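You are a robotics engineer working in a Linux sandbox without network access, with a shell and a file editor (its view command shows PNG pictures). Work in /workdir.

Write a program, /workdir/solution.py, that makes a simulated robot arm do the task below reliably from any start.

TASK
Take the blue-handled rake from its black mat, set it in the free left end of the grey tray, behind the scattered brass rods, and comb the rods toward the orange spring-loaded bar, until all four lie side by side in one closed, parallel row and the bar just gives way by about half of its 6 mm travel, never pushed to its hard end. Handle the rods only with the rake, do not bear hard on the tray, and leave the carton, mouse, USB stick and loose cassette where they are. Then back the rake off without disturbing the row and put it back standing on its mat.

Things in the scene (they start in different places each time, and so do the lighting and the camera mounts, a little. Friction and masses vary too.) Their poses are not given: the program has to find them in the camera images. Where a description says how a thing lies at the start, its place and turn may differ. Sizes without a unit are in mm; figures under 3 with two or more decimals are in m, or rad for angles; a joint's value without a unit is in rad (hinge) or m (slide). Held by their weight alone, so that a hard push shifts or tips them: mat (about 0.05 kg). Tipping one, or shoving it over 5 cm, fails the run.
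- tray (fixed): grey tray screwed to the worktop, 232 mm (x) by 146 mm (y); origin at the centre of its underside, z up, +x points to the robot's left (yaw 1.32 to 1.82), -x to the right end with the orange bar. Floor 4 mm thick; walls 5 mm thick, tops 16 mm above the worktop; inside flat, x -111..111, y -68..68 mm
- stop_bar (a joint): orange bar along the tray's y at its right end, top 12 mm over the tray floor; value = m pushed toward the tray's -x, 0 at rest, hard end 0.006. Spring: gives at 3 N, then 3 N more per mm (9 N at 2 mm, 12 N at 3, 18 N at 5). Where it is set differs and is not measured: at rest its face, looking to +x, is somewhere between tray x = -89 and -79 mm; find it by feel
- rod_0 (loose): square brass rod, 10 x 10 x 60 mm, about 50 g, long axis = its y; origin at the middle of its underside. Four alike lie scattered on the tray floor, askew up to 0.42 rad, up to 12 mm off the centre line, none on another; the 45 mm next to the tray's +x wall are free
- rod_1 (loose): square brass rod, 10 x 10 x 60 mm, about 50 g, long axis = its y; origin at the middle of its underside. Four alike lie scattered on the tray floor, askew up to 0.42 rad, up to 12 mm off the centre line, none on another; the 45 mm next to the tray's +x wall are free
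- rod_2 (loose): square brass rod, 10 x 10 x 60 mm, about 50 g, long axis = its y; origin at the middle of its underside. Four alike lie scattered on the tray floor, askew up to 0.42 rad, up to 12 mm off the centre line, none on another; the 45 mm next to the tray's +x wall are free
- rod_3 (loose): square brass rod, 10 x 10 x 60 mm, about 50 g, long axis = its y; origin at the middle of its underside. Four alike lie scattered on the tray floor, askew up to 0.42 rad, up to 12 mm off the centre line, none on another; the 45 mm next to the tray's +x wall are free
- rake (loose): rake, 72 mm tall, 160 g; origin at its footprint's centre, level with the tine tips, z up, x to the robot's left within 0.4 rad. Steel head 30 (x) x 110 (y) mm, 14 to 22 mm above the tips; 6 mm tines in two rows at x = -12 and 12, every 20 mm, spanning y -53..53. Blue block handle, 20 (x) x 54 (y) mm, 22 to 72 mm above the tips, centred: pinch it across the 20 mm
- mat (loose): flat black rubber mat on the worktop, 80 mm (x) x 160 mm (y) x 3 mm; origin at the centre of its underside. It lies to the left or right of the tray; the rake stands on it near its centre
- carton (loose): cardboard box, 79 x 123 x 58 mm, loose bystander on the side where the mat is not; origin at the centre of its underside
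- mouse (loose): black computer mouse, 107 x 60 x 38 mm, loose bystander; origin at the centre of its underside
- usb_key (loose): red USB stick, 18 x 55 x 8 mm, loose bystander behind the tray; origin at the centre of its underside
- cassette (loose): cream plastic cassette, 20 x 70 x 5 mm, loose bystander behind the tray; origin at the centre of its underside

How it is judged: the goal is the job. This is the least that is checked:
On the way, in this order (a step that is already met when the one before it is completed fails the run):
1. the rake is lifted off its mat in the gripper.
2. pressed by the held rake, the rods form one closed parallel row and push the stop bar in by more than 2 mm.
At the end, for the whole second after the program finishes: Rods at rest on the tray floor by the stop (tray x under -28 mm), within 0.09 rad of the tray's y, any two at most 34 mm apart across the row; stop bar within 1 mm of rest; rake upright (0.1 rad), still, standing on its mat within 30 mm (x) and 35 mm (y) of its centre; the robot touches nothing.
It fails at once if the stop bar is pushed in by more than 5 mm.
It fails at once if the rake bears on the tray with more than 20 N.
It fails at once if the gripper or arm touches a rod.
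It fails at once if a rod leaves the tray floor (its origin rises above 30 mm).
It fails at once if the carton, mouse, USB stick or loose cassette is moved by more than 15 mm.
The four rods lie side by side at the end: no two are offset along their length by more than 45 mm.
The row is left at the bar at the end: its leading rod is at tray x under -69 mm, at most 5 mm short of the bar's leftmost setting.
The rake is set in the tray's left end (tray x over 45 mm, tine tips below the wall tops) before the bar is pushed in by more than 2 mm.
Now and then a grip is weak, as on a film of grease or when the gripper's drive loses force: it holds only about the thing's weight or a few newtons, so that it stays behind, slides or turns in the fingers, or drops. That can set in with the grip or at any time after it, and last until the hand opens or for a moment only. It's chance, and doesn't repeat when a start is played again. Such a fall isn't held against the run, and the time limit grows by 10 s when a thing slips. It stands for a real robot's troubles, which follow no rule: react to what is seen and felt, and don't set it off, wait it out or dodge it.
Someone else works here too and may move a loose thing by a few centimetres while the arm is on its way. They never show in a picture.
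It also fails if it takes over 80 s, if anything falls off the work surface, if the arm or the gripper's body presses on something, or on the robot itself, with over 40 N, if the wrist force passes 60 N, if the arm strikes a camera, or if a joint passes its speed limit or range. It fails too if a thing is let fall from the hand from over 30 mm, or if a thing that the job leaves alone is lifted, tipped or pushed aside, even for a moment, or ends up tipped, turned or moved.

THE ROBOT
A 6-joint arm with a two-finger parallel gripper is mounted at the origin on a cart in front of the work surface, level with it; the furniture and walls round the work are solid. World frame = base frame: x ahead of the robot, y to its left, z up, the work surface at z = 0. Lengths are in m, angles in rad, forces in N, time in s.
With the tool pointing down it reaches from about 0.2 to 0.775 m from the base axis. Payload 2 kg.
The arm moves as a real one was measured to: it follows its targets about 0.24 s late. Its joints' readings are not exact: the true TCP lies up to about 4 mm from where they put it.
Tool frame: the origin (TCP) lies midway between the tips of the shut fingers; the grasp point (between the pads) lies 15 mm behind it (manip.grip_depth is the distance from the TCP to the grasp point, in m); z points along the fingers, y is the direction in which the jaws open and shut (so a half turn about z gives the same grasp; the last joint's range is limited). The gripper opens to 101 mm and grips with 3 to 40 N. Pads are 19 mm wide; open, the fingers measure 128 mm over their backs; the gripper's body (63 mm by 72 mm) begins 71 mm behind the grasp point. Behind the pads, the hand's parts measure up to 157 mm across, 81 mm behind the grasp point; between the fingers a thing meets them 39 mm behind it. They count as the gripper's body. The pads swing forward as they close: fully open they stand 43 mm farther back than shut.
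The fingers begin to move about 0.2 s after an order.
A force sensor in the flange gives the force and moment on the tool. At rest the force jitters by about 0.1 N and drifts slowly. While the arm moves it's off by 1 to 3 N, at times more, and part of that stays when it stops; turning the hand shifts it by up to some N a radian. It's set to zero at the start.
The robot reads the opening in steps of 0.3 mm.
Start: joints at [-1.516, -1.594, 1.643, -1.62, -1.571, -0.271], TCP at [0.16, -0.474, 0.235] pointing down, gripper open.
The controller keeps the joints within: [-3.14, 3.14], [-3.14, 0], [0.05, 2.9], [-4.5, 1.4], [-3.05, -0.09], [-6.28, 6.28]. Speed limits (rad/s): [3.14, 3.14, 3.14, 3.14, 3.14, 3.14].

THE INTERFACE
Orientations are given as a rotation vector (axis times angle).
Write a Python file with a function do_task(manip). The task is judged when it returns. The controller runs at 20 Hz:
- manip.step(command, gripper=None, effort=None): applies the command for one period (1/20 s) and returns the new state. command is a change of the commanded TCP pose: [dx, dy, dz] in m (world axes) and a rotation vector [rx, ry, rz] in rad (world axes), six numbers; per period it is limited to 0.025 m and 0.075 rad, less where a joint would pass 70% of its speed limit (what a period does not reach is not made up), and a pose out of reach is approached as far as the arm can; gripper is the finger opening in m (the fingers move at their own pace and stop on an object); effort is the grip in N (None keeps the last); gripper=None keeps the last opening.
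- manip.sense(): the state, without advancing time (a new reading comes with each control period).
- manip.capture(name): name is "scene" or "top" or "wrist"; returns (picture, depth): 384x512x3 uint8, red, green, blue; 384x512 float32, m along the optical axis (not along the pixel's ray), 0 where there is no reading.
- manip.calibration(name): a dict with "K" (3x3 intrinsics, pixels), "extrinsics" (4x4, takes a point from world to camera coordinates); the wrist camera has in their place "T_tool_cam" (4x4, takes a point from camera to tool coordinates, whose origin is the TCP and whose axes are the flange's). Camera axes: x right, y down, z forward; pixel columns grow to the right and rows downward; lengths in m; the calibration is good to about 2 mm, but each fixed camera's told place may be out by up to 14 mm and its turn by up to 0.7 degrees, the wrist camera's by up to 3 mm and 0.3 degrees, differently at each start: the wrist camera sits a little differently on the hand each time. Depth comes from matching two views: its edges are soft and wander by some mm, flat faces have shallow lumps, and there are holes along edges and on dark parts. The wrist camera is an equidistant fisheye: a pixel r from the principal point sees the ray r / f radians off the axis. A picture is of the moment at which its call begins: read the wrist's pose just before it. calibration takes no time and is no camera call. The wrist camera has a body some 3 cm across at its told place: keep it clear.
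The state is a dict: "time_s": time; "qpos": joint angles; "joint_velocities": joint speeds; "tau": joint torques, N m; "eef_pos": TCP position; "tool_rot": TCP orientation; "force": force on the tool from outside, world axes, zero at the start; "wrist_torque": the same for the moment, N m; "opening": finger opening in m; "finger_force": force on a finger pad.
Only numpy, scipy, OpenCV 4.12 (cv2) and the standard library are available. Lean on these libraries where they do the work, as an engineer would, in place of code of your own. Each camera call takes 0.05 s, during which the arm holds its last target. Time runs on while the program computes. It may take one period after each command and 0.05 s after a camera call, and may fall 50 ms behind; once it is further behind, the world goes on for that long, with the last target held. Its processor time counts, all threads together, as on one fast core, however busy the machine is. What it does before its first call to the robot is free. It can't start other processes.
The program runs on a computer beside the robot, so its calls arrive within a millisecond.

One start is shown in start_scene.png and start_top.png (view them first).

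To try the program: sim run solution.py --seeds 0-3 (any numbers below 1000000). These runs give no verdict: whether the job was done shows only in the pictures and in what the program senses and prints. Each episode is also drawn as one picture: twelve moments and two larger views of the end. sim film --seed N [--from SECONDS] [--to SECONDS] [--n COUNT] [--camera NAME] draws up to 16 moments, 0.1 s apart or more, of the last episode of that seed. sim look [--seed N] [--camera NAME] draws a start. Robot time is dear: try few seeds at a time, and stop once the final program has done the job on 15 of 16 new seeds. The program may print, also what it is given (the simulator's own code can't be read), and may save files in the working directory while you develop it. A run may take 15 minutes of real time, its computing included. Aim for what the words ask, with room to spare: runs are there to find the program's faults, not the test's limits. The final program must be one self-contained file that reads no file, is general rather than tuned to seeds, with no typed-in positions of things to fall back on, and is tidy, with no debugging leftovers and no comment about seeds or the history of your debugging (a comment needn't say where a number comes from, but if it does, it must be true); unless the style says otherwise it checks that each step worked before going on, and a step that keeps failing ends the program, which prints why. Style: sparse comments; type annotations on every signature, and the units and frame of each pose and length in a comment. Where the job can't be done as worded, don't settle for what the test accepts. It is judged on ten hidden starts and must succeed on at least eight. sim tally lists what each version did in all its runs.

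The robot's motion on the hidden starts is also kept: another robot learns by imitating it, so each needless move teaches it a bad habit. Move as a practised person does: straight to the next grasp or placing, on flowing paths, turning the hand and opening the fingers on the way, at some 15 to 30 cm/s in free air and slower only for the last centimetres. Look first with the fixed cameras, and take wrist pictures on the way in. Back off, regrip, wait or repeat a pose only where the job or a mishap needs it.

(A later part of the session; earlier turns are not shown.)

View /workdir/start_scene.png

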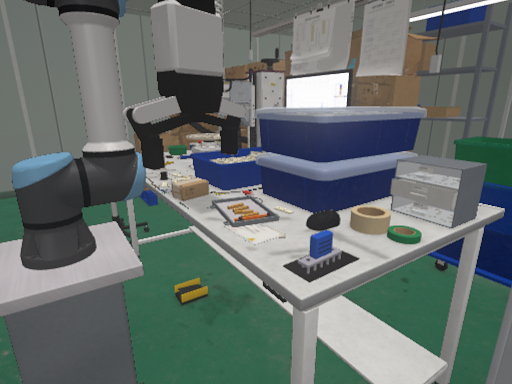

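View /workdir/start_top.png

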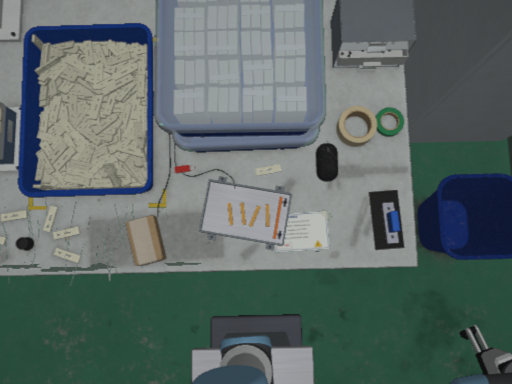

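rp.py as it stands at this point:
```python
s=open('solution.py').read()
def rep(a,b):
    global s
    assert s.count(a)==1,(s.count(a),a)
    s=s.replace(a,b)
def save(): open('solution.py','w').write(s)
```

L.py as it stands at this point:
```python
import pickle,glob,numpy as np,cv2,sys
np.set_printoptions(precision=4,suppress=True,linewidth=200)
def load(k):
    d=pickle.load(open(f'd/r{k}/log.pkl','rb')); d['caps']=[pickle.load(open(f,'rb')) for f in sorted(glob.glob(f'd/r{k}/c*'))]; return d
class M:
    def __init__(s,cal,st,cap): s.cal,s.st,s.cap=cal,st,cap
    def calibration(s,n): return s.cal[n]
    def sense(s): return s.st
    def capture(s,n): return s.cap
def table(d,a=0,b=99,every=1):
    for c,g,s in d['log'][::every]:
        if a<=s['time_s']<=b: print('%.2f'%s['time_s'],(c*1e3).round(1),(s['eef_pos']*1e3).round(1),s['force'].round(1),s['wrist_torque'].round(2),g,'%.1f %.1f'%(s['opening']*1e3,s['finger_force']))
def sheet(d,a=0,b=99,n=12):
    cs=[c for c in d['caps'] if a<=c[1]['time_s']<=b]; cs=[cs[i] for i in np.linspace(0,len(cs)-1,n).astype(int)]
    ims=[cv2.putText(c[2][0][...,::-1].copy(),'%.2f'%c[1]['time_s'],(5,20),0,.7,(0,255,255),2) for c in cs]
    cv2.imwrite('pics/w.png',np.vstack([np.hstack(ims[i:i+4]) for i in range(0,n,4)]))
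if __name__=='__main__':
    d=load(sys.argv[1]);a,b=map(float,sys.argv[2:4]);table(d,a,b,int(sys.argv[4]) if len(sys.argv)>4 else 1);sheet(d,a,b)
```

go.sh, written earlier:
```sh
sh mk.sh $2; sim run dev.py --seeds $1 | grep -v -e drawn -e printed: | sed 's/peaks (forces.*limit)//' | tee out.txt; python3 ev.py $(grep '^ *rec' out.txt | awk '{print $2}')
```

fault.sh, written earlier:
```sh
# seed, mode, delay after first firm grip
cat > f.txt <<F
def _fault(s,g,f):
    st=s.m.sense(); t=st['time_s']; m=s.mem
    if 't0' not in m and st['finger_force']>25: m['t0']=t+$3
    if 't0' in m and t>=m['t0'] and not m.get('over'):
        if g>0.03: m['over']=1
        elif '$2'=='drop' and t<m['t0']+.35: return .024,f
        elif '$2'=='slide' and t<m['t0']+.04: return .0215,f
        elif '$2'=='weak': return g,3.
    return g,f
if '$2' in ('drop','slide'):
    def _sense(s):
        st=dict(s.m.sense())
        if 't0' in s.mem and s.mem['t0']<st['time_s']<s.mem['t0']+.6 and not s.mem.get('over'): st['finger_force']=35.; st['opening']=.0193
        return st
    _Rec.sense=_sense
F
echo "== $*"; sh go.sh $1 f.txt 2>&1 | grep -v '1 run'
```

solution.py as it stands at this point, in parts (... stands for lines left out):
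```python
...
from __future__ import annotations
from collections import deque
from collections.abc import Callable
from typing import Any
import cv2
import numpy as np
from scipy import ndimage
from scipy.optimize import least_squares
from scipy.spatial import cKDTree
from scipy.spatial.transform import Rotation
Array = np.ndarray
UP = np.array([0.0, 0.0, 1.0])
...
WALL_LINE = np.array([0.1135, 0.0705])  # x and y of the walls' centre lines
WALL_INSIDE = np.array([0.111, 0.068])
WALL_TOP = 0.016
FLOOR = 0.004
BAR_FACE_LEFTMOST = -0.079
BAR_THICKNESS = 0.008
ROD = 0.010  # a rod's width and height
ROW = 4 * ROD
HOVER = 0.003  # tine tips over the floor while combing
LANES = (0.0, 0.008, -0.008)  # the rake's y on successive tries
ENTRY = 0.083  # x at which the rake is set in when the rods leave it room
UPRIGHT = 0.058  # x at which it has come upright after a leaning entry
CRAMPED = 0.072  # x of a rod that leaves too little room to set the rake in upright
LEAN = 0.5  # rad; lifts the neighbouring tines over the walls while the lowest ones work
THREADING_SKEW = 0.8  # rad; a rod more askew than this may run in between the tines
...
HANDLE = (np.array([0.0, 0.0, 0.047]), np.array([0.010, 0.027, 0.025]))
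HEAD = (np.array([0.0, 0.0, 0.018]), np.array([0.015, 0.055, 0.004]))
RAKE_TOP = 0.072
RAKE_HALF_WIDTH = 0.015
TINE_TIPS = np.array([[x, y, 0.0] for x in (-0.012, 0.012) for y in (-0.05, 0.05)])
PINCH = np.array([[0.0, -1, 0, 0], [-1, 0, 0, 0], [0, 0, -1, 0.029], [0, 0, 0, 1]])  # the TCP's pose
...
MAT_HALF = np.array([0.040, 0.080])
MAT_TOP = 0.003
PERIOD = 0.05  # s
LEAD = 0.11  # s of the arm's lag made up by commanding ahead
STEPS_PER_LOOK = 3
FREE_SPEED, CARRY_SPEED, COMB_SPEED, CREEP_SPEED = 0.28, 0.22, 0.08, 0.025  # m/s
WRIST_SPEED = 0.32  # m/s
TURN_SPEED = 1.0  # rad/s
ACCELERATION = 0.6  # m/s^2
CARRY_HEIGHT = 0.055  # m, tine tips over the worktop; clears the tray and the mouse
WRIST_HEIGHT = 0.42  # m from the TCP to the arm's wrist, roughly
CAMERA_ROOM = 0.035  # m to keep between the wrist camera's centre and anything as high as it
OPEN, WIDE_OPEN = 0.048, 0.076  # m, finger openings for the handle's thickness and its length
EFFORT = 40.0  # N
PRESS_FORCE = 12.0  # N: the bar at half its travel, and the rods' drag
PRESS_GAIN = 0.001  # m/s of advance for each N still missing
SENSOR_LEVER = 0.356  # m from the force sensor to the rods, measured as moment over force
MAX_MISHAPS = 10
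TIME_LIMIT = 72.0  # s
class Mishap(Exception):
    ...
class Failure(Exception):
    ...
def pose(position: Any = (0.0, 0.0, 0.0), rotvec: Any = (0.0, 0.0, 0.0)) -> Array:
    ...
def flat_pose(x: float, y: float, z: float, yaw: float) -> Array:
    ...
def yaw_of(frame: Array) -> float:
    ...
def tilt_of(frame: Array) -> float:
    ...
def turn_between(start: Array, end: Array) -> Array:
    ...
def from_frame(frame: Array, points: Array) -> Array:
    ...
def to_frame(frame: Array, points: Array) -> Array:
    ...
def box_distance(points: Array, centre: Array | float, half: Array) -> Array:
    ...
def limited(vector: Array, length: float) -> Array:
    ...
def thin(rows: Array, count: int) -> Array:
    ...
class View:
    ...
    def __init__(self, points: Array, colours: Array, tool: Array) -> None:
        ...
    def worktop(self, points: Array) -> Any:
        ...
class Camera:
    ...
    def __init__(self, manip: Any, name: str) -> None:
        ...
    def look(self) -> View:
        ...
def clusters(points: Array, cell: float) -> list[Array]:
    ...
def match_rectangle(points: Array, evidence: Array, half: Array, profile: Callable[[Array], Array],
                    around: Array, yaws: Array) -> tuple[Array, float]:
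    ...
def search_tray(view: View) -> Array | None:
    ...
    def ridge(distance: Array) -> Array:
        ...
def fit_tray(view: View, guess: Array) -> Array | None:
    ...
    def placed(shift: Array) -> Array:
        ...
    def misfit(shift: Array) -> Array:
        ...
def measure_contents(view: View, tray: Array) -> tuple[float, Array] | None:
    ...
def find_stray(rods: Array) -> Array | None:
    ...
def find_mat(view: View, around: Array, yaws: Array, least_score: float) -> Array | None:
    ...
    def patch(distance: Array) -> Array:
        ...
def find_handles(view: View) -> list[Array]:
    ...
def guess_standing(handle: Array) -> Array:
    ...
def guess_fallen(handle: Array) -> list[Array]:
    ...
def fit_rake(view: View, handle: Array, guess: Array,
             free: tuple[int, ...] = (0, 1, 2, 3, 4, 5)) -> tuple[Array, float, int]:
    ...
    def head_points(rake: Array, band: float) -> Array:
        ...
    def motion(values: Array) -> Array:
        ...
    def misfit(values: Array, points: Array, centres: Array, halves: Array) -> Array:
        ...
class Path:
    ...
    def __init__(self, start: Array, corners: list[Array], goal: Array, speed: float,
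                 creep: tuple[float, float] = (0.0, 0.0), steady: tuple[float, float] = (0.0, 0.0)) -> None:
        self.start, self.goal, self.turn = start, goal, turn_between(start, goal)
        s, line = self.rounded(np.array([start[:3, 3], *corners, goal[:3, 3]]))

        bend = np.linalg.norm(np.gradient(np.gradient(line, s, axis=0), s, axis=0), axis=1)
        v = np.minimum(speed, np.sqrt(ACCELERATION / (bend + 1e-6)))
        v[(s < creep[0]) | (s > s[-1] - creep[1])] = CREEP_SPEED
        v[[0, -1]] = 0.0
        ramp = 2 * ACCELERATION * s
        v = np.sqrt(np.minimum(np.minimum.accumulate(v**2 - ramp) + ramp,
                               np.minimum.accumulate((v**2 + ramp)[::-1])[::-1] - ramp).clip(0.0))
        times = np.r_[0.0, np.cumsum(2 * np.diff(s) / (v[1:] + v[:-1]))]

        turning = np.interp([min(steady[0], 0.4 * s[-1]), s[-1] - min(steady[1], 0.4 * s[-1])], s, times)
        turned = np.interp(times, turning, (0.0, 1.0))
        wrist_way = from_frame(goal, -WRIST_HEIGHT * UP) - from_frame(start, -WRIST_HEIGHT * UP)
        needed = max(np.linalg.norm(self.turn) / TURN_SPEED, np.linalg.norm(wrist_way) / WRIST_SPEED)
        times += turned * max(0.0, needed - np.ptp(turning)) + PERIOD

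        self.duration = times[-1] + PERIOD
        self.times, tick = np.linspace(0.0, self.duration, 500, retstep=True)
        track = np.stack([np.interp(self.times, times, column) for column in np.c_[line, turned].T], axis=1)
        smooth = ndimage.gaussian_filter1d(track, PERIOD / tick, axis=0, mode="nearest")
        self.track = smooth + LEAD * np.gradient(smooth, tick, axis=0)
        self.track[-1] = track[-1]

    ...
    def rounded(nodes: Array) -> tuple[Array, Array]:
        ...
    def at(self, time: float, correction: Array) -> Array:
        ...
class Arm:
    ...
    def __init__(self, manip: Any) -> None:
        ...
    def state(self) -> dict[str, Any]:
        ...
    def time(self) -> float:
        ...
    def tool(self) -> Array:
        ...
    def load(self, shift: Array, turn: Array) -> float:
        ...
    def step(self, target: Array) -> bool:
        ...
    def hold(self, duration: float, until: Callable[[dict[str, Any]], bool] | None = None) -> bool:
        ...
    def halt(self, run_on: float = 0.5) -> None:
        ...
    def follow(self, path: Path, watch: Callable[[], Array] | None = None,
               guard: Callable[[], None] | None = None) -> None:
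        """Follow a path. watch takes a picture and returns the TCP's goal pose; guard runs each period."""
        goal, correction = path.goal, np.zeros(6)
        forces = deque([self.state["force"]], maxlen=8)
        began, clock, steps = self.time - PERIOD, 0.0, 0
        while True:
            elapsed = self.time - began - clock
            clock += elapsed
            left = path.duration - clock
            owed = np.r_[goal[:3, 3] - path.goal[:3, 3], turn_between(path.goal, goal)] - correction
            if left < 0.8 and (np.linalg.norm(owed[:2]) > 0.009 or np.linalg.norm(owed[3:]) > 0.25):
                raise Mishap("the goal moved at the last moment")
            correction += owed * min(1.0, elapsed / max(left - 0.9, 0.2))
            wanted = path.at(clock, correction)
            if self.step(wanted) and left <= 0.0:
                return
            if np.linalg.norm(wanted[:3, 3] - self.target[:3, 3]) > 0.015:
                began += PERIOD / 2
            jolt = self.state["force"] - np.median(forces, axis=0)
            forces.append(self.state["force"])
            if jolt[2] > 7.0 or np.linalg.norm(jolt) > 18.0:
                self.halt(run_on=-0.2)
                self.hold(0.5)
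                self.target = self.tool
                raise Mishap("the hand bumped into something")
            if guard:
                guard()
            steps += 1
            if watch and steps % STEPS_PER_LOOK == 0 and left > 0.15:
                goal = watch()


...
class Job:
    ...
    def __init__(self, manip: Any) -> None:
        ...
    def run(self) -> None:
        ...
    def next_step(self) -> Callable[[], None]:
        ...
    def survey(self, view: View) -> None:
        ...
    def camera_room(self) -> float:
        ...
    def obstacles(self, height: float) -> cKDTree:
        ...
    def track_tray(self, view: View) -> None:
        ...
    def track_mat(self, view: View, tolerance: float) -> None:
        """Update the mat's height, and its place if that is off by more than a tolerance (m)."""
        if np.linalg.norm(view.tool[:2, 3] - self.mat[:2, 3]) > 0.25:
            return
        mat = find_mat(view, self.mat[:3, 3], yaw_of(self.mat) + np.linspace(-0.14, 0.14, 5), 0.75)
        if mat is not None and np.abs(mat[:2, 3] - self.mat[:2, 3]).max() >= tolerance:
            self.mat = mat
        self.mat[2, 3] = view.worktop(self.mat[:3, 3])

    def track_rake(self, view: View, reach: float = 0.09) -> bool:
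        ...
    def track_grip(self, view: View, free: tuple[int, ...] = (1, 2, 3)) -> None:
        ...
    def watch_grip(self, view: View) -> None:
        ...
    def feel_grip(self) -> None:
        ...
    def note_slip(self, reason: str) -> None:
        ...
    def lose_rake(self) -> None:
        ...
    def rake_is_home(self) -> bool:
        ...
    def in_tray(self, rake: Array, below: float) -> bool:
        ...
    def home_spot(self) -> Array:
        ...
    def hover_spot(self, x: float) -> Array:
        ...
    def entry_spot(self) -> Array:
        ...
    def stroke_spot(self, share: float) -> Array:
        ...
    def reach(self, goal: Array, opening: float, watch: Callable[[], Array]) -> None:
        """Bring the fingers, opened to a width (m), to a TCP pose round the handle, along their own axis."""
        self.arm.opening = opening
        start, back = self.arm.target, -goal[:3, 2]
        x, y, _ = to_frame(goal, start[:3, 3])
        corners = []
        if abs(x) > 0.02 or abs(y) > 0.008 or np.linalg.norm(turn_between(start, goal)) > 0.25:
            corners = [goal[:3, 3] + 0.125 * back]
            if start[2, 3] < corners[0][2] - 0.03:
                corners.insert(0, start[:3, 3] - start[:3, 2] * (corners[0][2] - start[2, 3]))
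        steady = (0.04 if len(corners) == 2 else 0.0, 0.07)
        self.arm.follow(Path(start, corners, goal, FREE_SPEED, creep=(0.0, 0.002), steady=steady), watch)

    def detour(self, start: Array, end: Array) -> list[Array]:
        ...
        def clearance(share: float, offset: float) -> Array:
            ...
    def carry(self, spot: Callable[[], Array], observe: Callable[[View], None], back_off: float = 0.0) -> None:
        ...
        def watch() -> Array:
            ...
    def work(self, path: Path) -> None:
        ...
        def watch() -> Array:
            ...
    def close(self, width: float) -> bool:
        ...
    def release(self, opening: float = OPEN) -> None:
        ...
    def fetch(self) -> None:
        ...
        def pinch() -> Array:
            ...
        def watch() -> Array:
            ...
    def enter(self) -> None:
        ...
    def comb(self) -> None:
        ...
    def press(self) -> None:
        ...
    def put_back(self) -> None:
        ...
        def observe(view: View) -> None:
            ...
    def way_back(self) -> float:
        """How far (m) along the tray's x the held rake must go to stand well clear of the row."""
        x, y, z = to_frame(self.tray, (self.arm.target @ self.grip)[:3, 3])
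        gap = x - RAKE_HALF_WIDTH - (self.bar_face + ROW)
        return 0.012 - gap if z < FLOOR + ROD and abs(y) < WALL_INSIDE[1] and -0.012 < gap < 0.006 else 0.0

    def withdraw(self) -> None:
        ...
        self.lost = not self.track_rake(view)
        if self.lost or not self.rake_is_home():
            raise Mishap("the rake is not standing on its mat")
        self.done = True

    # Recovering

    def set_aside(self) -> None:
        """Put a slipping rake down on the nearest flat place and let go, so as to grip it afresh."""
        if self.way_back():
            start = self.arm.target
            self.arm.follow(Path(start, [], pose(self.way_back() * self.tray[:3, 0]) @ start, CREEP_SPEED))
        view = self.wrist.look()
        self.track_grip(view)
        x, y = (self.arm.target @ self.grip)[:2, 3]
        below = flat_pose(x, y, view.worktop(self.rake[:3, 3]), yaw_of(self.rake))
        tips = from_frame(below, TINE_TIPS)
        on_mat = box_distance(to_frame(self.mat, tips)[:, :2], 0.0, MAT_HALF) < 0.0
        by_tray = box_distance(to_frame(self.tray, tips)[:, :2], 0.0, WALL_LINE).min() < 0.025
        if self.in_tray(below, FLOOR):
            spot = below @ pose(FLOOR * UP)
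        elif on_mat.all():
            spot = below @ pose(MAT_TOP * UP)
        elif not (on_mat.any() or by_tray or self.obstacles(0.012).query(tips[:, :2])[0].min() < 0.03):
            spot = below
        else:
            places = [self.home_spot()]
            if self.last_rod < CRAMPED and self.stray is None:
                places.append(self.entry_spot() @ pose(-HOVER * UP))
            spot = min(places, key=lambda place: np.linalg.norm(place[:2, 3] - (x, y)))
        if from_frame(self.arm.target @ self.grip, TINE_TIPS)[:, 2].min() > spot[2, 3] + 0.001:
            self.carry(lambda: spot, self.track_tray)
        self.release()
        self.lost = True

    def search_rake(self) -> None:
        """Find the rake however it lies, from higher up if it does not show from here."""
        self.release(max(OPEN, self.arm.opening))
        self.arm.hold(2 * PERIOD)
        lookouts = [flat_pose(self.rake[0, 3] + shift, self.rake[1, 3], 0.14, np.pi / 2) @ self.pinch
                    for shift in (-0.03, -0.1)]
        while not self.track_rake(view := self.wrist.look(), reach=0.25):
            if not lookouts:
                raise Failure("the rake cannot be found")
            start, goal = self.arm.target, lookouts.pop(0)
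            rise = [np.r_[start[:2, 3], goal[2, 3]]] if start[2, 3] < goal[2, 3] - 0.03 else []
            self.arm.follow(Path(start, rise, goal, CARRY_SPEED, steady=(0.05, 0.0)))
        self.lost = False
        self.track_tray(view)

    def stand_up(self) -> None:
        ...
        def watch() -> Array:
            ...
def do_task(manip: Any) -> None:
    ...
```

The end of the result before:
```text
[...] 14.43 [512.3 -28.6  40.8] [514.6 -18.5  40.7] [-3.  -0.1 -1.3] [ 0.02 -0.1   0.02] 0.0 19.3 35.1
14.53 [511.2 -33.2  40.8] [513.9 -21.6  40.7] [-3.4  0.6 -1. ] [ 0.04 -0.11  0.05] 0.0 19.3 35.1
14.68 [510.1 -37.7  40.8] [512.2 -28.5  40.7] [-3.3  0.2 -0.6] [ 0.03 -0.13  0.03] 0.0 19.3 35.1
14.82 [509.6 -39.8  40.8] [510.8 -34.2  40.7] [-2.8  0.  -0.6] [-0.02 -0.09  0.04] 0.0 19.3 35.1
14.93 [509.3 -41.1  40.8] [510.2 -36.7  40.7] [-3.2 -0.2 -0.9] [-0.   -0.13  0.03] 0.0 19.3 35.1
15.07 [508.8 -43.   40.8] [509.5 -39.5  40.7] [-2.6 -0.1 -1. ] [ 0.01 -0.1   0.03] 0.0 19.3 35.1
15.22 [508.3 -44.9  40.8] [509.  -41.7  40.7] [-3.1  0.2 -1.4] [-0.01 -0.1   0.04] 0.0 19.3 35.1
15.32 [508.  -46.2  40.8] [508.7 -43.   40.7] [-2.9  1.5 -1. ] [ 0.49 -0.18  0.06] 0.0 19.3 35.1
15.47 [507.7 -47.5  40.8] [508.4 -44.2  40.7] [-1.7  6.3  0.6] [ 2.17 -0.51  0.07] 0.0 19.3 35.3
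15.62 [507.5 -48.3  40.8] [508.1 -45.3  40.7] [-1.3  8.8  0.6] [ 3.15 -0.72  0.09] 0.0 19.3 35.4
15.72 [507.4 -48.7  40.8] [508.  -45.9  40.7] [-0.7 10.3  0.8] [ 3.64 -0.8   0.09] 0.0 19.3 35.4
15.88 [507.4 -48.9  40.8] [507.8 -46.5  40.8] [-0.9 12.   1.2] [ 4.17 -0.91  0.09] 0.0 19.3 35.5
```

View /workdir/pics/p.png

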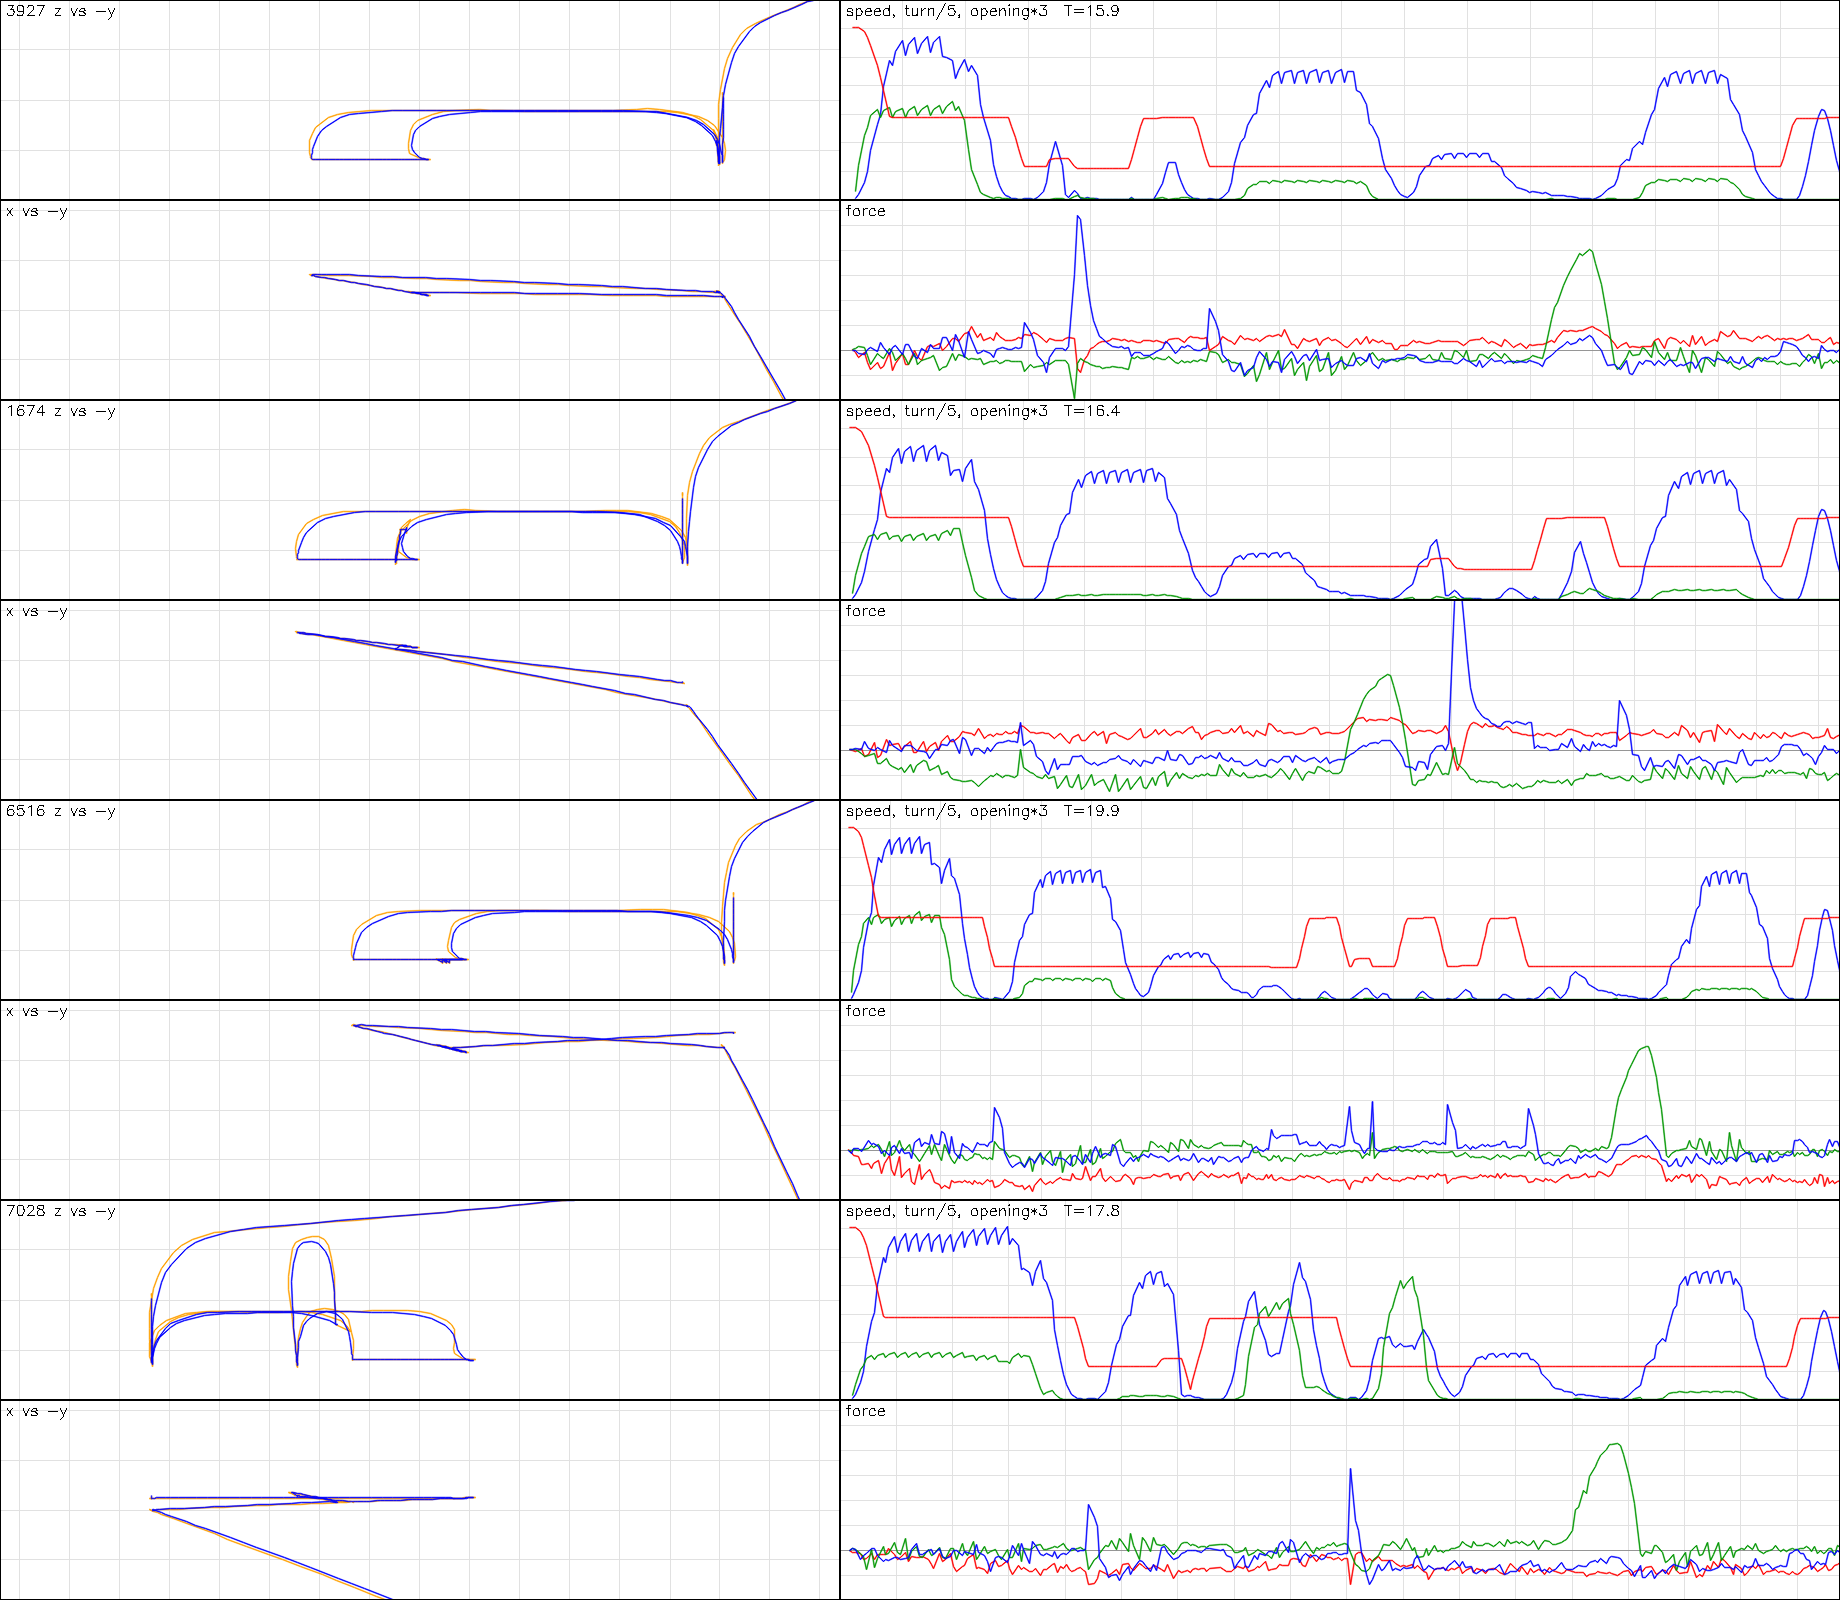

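```bash
cd /workdir; python3 - <<'E'
from rp import *
import rp
a=rp.s.index("    def set_aside("); b=rp.s.index("    def search_rake(")
rep(rp.s[a:b],'''    def set_aside(self) -> None:
        """Let a slipping rake go just over the nearest flat place, so as to grip it afresh."""
        start = self.arm.target
        if self.way_back():
            self.arm.follow(Path(start, [], pose(self.way_back() * self.tray[:3, 0]) @ start, CREEP_SPEED))
        self.arm.hold(5 * PERIOD)
        view = self.wrist.look()
        self.track_grip(view)
        spot = self.refuge(view) @ pose(0.002 * UP)
        if from_frame(self.rake, TINE_TIPS)[:, 2].min() > spot[2, 3] + 0.002:
            self.carry(lambda: spot, self.track_tray)
        self.lost = True
        self.release()

    def refuge(self, view: View) -> Array:
        """The nearest pose in which the held rake can stand firmly."""
        below = flat_pose(*self.rake[:2, 3], view.worktop(self.rake[:3, 3]), yaw_of(self.rake))
        tips = from_frame(below, TINE_TIPS)
        if self.in_tray(below, FLOOR):
            return below @ pose(FLOOR * UP)
        on_mat = box_distance(to_frame(self.mat, tips)[:, :2], 0.0, MAT_HALF) < 0.0
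        if on_mat.all():
            return below @ pose(MAT_TOP * UP)
        by_tray = box_distance(to_frame(self.tray, tips)[:, :2], 0.0, WALL_LINE).min() < 0.025
        if not (on_mat.any() or by_tray or self.obstacles(0.012).query(tips[:, :2])[0].min() < 0.03):
            return below
        places = [self.home_spot()]
        if self.last_rod < CRAMPED and self.stray is None:
            places.append(self.entry_spot() @ pose(-HOVER * UP))
        return min(places, key=lambda place: np.linalg.norm(place[:2, 3] - below[:2, 3]))

''')
rep("-0.012 < gap < 0.006","-0.012 < gap < 0.004")
rep("corners = [goal[:3, 3] + 0.125 * back]","corners = [goal[:3, 3] + min(0.075 + np.hypot(x, y) / 2, 0.125) * back]")
rep("if start[2, 3] < corners[0][2] - 0.03:","if start[2, 3] < corners[0][2] - 0.01:")
save()
E
cat > t8.py <<'E'
from L import *
from solution import *
import os
for k in sorted(os.listdir('d')):
    if k[0]!='r':continue
    d=load(k[1:]); n,s,cap=d['caps'][0]; j=Job(M(d['cal'],s,cap)); r0=j.rake[:2,3]-j.tray[:2,3]; tr=[]
    for n,s,cap in d['caps'][1:]:
        if s['opening']<.04: break
        v=Camera(M(d['cal'],s,cap),n).look(); j.track_tray(v)
        if j.track_rake(v): tr.append(j.rake[:2,3].copy())
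    print(k,((j.rake[:2,3]-j.tray[:2,3]-r0)*1e3).round(),(np.ptp(tr,axis=0)*1e3).round(),len(tr),end=' | ')
E
python3 t8.py; echo; sh fault.sh 13 drop 6.35; sh fault.sh 16 drop 7.0;
```

```text
r1129 [2. 0.] [2. 2.] 8 | r1146 [ 3. -4.] [1. 1.] 7 | r1399 [2. 3.] [2. 3.] 10 | r1674 [-1.  2.] [3. 3.] 11 | r3189 [-1. -1.] [4. 6.] 12 | r3458 [5. 1.] [5. 5.] 11 | r3927 [1. 0.] [3. 6.] 11 | r4329 [-2.  2.] [4. 2.] 11 | r468 [-2. -3.] [2. 1.] 10 | r476 [0. 2.] [2. 2.] 11 | r5034 [-1. -0.] [1. 1.] 7 | r5409 [-5. -6.] [3. 2.] 16 | r5937 [-1.  2.] [3. 2.] 10 | r6329 [ 1. -0.] [4. 2.] 10 | r6488 [1. 0.] [5. 3.] 10 | r6516 [-5. -3.] [3. 5.] 9 | r7028 [0. 1.] [4. 3.] 10 | r7156 [-1.  3.] [2. 4.] 10 | r7288 [-1. -4.] [2. 3.] 10 | r8415 [ 3. -2.] [3. 2.] 11 | r8906 [ 2. -2.] [3. 2.] 11 | r9127 [ 1. -1.] [4. 6.] 11 | r9174 [ 1. -2.] [3. 2.] 10 | r9688 [-4.  1.] [1. 3.] 10 | 
== 13 drop 6.35
seed 13: ran (16.83 s, 0.18 s of it while the program computed)
  : {'wrist_N': 13.46, 'joint_speed': 0.2}
    9.1 s: the row is closed and the bar gave 3.4 mm
    9.9 s: the rake slid in the fingers
    Done: the rods lie in a closed row at the bar and the rake stands on its mat.
    rec 1674 end 15.53
1674 T 15.5 drift 0.0 peak push 12.8 row@13.7 w 40.4 stagger 11 bar -89.2 rake in mat [-0. -4.  3.] tilt 0.014 tray [0.519 0.034] 1.44 mat [ 0.474 -0.265]
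== 16 drop 7.0
seed 16: ran (17.55 s, 0.15 s of it while the program computed)
  : {'wrist_N': 12.92, 'joint_speed': 0.21}
    8.6 s: the row is closed and the bar gave 3.4 mm
    10.2 s: the rake slid in the fingers
    10.6 s: the rake has left the fingers
    Done: the rods lie in a closed row at the bar and the rake stands on its mat.
    rec 468 end 16.18
468 T 16.1 drift 0.1 peak push 13.4 row@16.1 w 40.7 stagger 13 bar -83.3 rake in mat [0. 0. 3.] tilt 0.007 tray [ 0.476 -0.007] 1.49 mat [ 0.449 -0.298]
```

```bash
cd /workdir; sed -i 's/yaw_of(self.mat) + np.linspace(-0.14, 0.14, 5)/yaw_of(self.mat) + np.linspace(-0.24, 0.24, 7)/' solution.py
mv_() { cat > f2.txt <<E
_tr=Job.track_rake; _pb=Job.put_back
def _t(s,v,reach=.09):
    if not hasattr(s,'real'): s.real=s.rake.copy()
    if not getattr(s,'moved',0):
        s.rake=s.real; ok=_tr(s,v,reach); s.real=s.rake
        if np.linalg.norm(v.tool[:3,3]-s.rake[:3,3])>$2: s.rake=pose((-.02,.028,0))@s.rake@pose(rotvec=(0,0,.25))
        else: s.moved=1; print('moved at',s.arm.time)
        return ok
    return _tr(s,v,reach)
def _p(s):
    if not hasattr(s,'m2'): s.m2=1; s.mat=pose((-.025,-.035,0))@s.mat@pose(rotvec=(0,0,.25))
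    _pb(s)
Job.track_rake=_t; Job.put_back=_p
E
sh go.sh $1 f2.txt | grep -v '1 run'; }
mv_ 14 0.22; mv_ 19 0.15
cat > f3.txt <<'E'
_en=Job.enter
def _e(s):
    if not hasattr(s,'top'):
        s.top=1; p=(s.mat[:3,3]+s.tray[:3,3])/2; p[1]=s.mat[1,3]*.62; p[2]+=.02
        s.carry(lambda: pose(p,(SIDE*.9,0,0))@pose(rotvec=(0,0,1.5)), s.track_tray); s.arm.opening=.07; s.arm.hold(1); st=s.arm.target
        s.arm.follow(Path(st,[],pose((0,0,.06))@pose(st[:3,3]-st[:3,3])@st,.2)); s.lose_rake()
    _en(s)
Job.enter=_e
E
(echo SIDE=-1; cat f3.txt) > f4.txt; sh go.sh 2 f4.txt; (echo SIDE=1; cat f3.txt) > f4.txt; sh go.sh 9 f4.txt; python3 pl.py 3458 3189 6329 1146
```

View /workdir/pics/p.png

```text
seed 14: ran (15.41 s, 0.26 s of it while the program computed)
  : {'wrist_N': 12.66, 'joint_speed': 0.37}
    moved at 3.3083
    3.5 s: the goal moved at the last moment
    10.3 s: the row is closed and the bar gave 3.5 mm
    Done: the rods lie in a closed row at the bar and the rake stands on its mat.
    rec 3458 end 14.11
3458 T 14.1 drift 0.1 peak push 12.7 row@11.6 w 38.6 stagger 5 bar -81.0 rake in mat [-0. -4.  2.] tilt 0.009 tray [ 0.497 -0.008] 1.74 mat [0.46  0.268]
seed 19: ran (14.14 s, 0.14 s of it while the program computed)
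  : {'wrist_N': 12.78, 'joint_speed': 0.26}
    moved at 2.1917
    2.2 s: the goal moved at the last moment
    9.2 s: the row is closed and the bar gave 3.4 mm
    Done: the rods lie in a closed row at the bar and the rake stands on its mat.
    rec 3189 end 12.84
3189 T 12.8 drift 0.0 peak push 12.8 row@12.8 w 40.1 stagger 6 bar -86.1 rake in mat [0. 0. 3.] tilt 0.011 tray [0.502 0.008] 1.34 mat [ 0.451 -0.185]
seed 2: ran (23.11 s, 0.16 s of it while the program computed)
  : {'wrist_N': 12.87, 'joint_speed': 0.31}
    8.6 s: the rake has left the fingers
    17.3 s: the row is closed and the bar gave 3.5 mm
    Done: the rods lie in a closed row at the bar and the rake stands on its mat.
    rec 6329 end 21.73
1 run
6329 T 21.7 drift 0.0 peak push 12.8 row@18.6 w 38.5 stagger 9 bar -81.6 rake in mat [ 4. -0.  3.] tilt 0.008 tray [0.512 0.   ] 1.36 mat [0.453 0.378]
seed 9: ran (21.95 s, 0.15 s of it while the program computed)
  : {'wrist_N': 12.69, 'joint_speed': 0.39}
    6.7 s: the rake has left the fingers
    9.2 s: the grip went weak
    16.4 s: the row is closed and the bar gave 3.3 mm
    Done: the rods lie in a closed row at the bar and the rake stands on its mat.
    rec 1146 end 20.6
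1 run
1146 T 20.6 drift 0.1 peak push 12.6 row@18.8 w 39.9 stagger 4 bar -82.7 rake in mat [-0.  4.  2.] tilt 0.016 tray [ 0.504 -0.024] 1.7 mat [ 0.473 -0.379]
```

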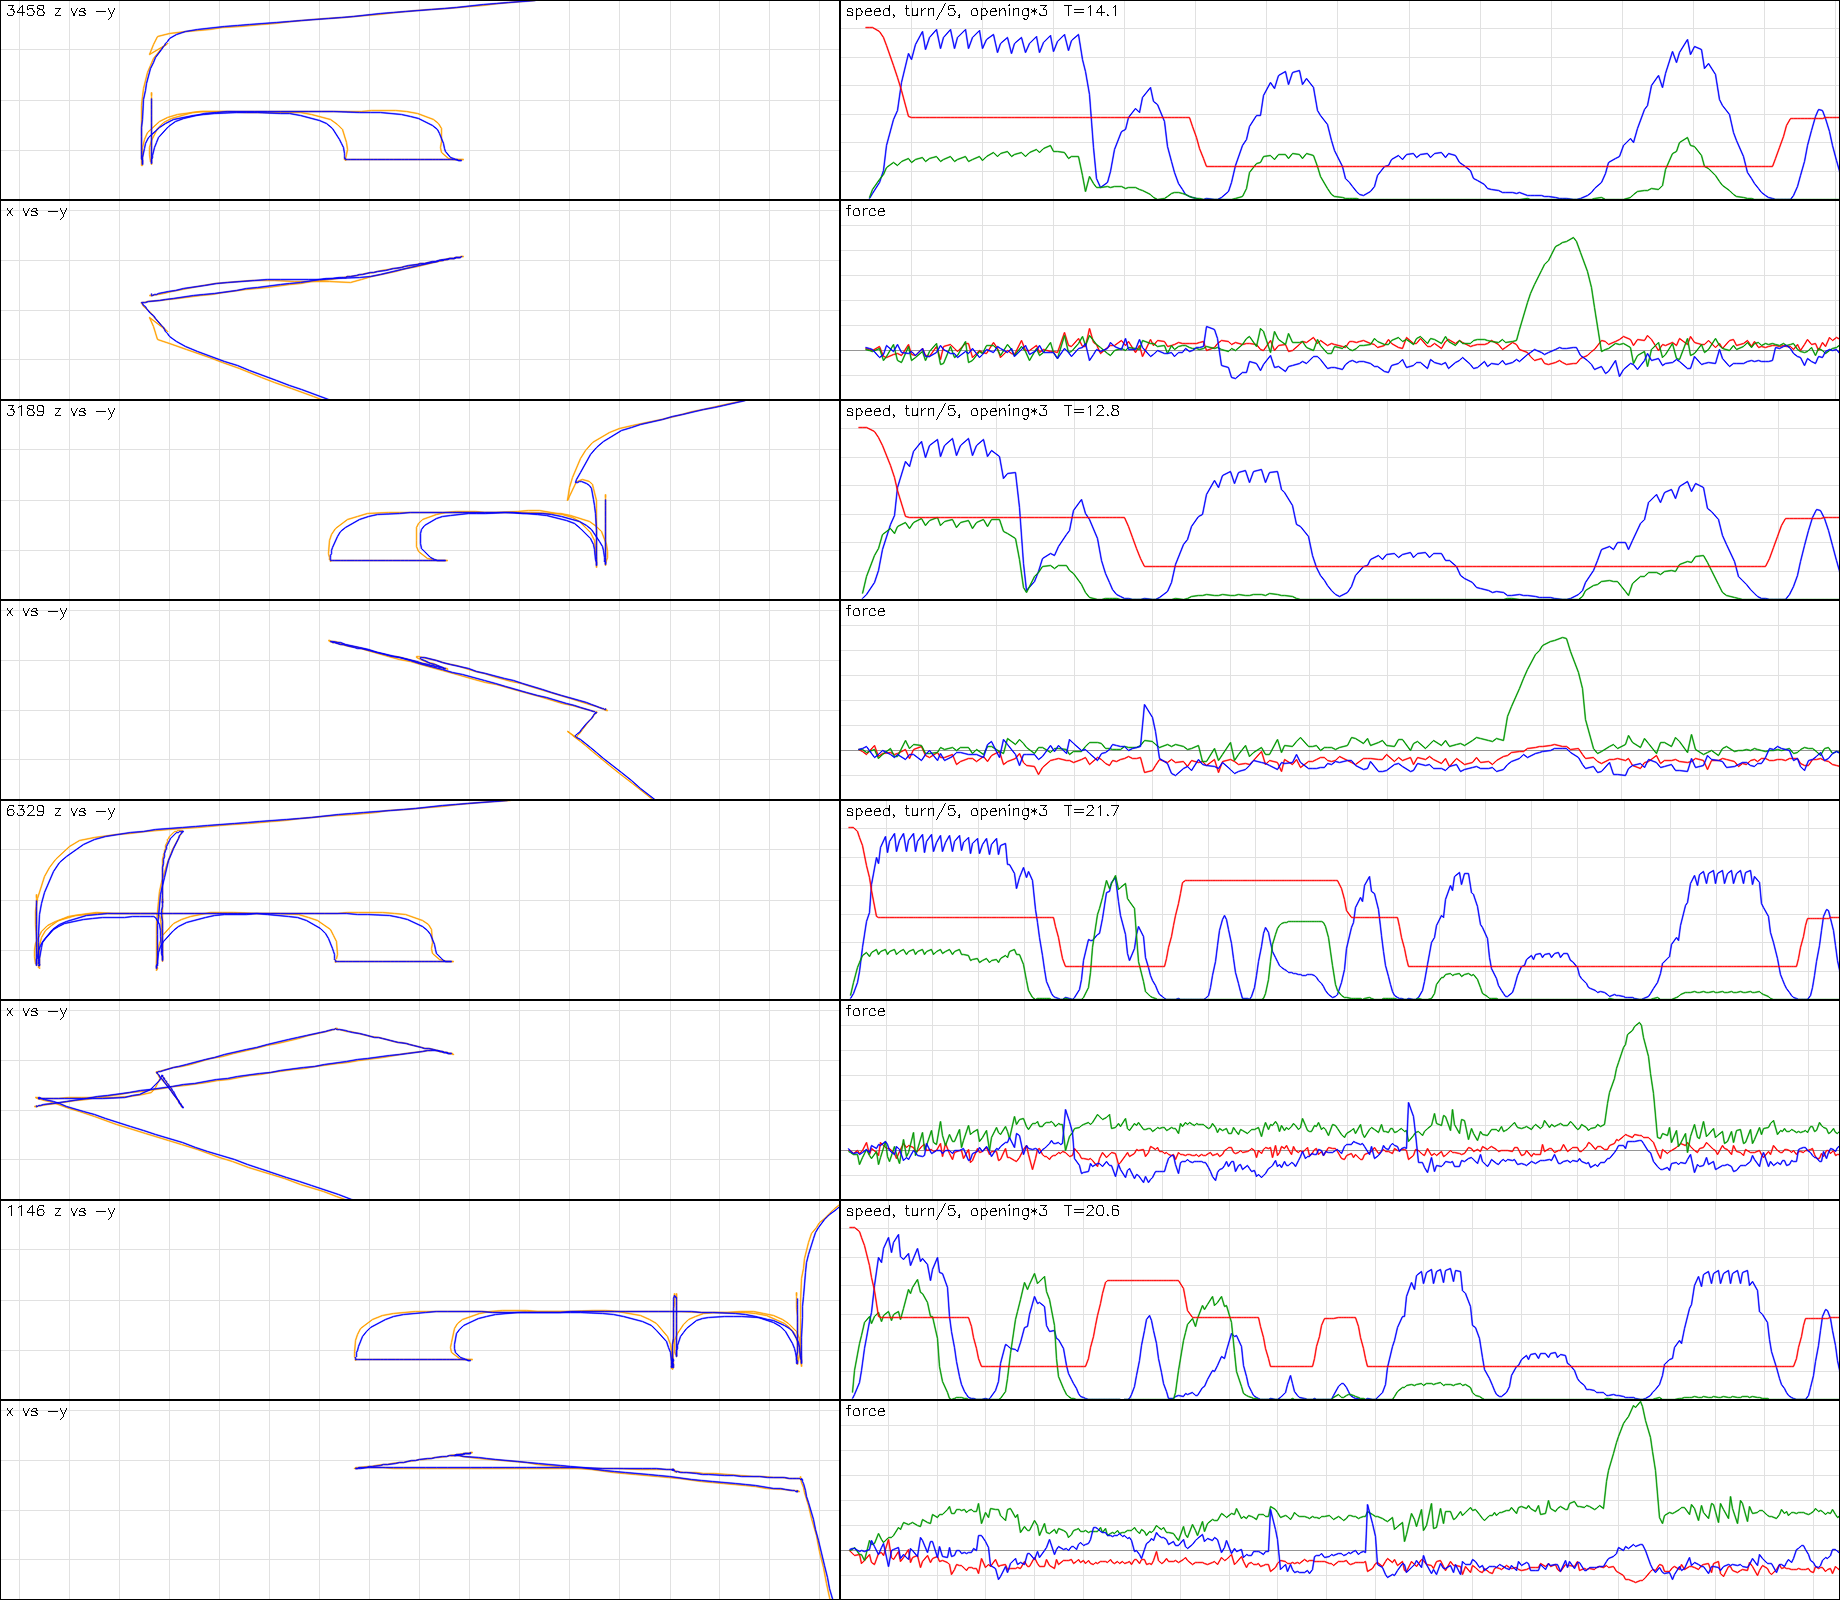

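```bash
cd /workdir; python3 - <<'E'
from rp import *
rep('''        self.duration = times[-1] + PERIOD
''','''        self.under_way, self.duration = turning[0] + PERIOD, times[-1] + PERIOD  # s
''')
rep('''            correction += owed * min(1.0, elapsed / max(left - 0.9, 0.2))
''','''            if clock > path.under_way:
                correction += owed * min(1.0, elapsed / max(left - 0.9, 0.2))
''')
save()
E
cat > f3.txt <<'E'
_en=Job.enter
def _e(s):
    if not hasattr(s,'top'):
        s.top=1; p=s.mat[:3,3].copy(); p[1]*=.6; p[2]+=.003
        s.carry(lambda: pose(p)@pose(rotvec=(0,0,1.45)), s.track_tray); s.arm.opening=.05; s.arm.hold(.6); st=s.arm.target
        up=pose((0,0,.028))@st; s.arm.follow(Path(st,[],up,.2)); e=pose((0,SIDE*.075,0))@up
        s.arm.follow(Path(up,[],e,.12)); s.arm.follow(Path(e,[],pose((0,0,.04))@e,.12)); s.lose_rake()
    _en(s)
Job.enter=_e
E
(echo SIDE=1; cat f3.txt) > f4.txt; sh go.sh 2 f4.txt; python3 L.py 6329 9 19 1000; cp pics/w.png pics/w3.png;  (echo SIDE=1; cat f3.txt) > f4.txt; sh go.sh 9 f4.txt; ls -t pics | head -3
```

View /workdir/pics/w3.png

```text
seed 2: ran (31.17 s, 0.17 s of it while the program computed)
  : {'wrist_N': 12.88, 'joint_speed': 0.42}
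    9.6 s: the rake has left the fingers
    25.4 s: the row is closed and the bar gave 3.2 mm
    Done: the rods lie in a closed row at the bar and the rake stands on its mat.
    rec 6329 end 29.81
1 run
6329 T 29.8 drift 0.1 peak push 12.8 row@26.7 w 38.7 stagger 9 bar -81.3 rake in mat [0. 0. 3.] tilt 0.008 tray [0.512 0.001] 1.36 mat [0.457 0.378]
seed 9: ran (29.83 s, 0.23 s of it while the program computed)
  : {'wrist_N': 12.8, 'joint_speed': 0.4}
    7.7 s: the rake has left the fingers
    24.3 s: the row is closed and the bar gave 3.3 mm
    Done: the rods lie in a closed row at the bar and the rake stands on its mat.
    rec 1146 end 28.46
1 run
1146 T 28.4 drift 0.0 peak push 12.7 row@26.4 w 40.4 stagger 4 bar -82.7 rake in mat [ 0. -4.  3.] tilt 0.014 tray [ 0.504 -0.024] 1.7 mat [ 0.469 -0.379]
e.png
film_112_9.png
w3.png
```

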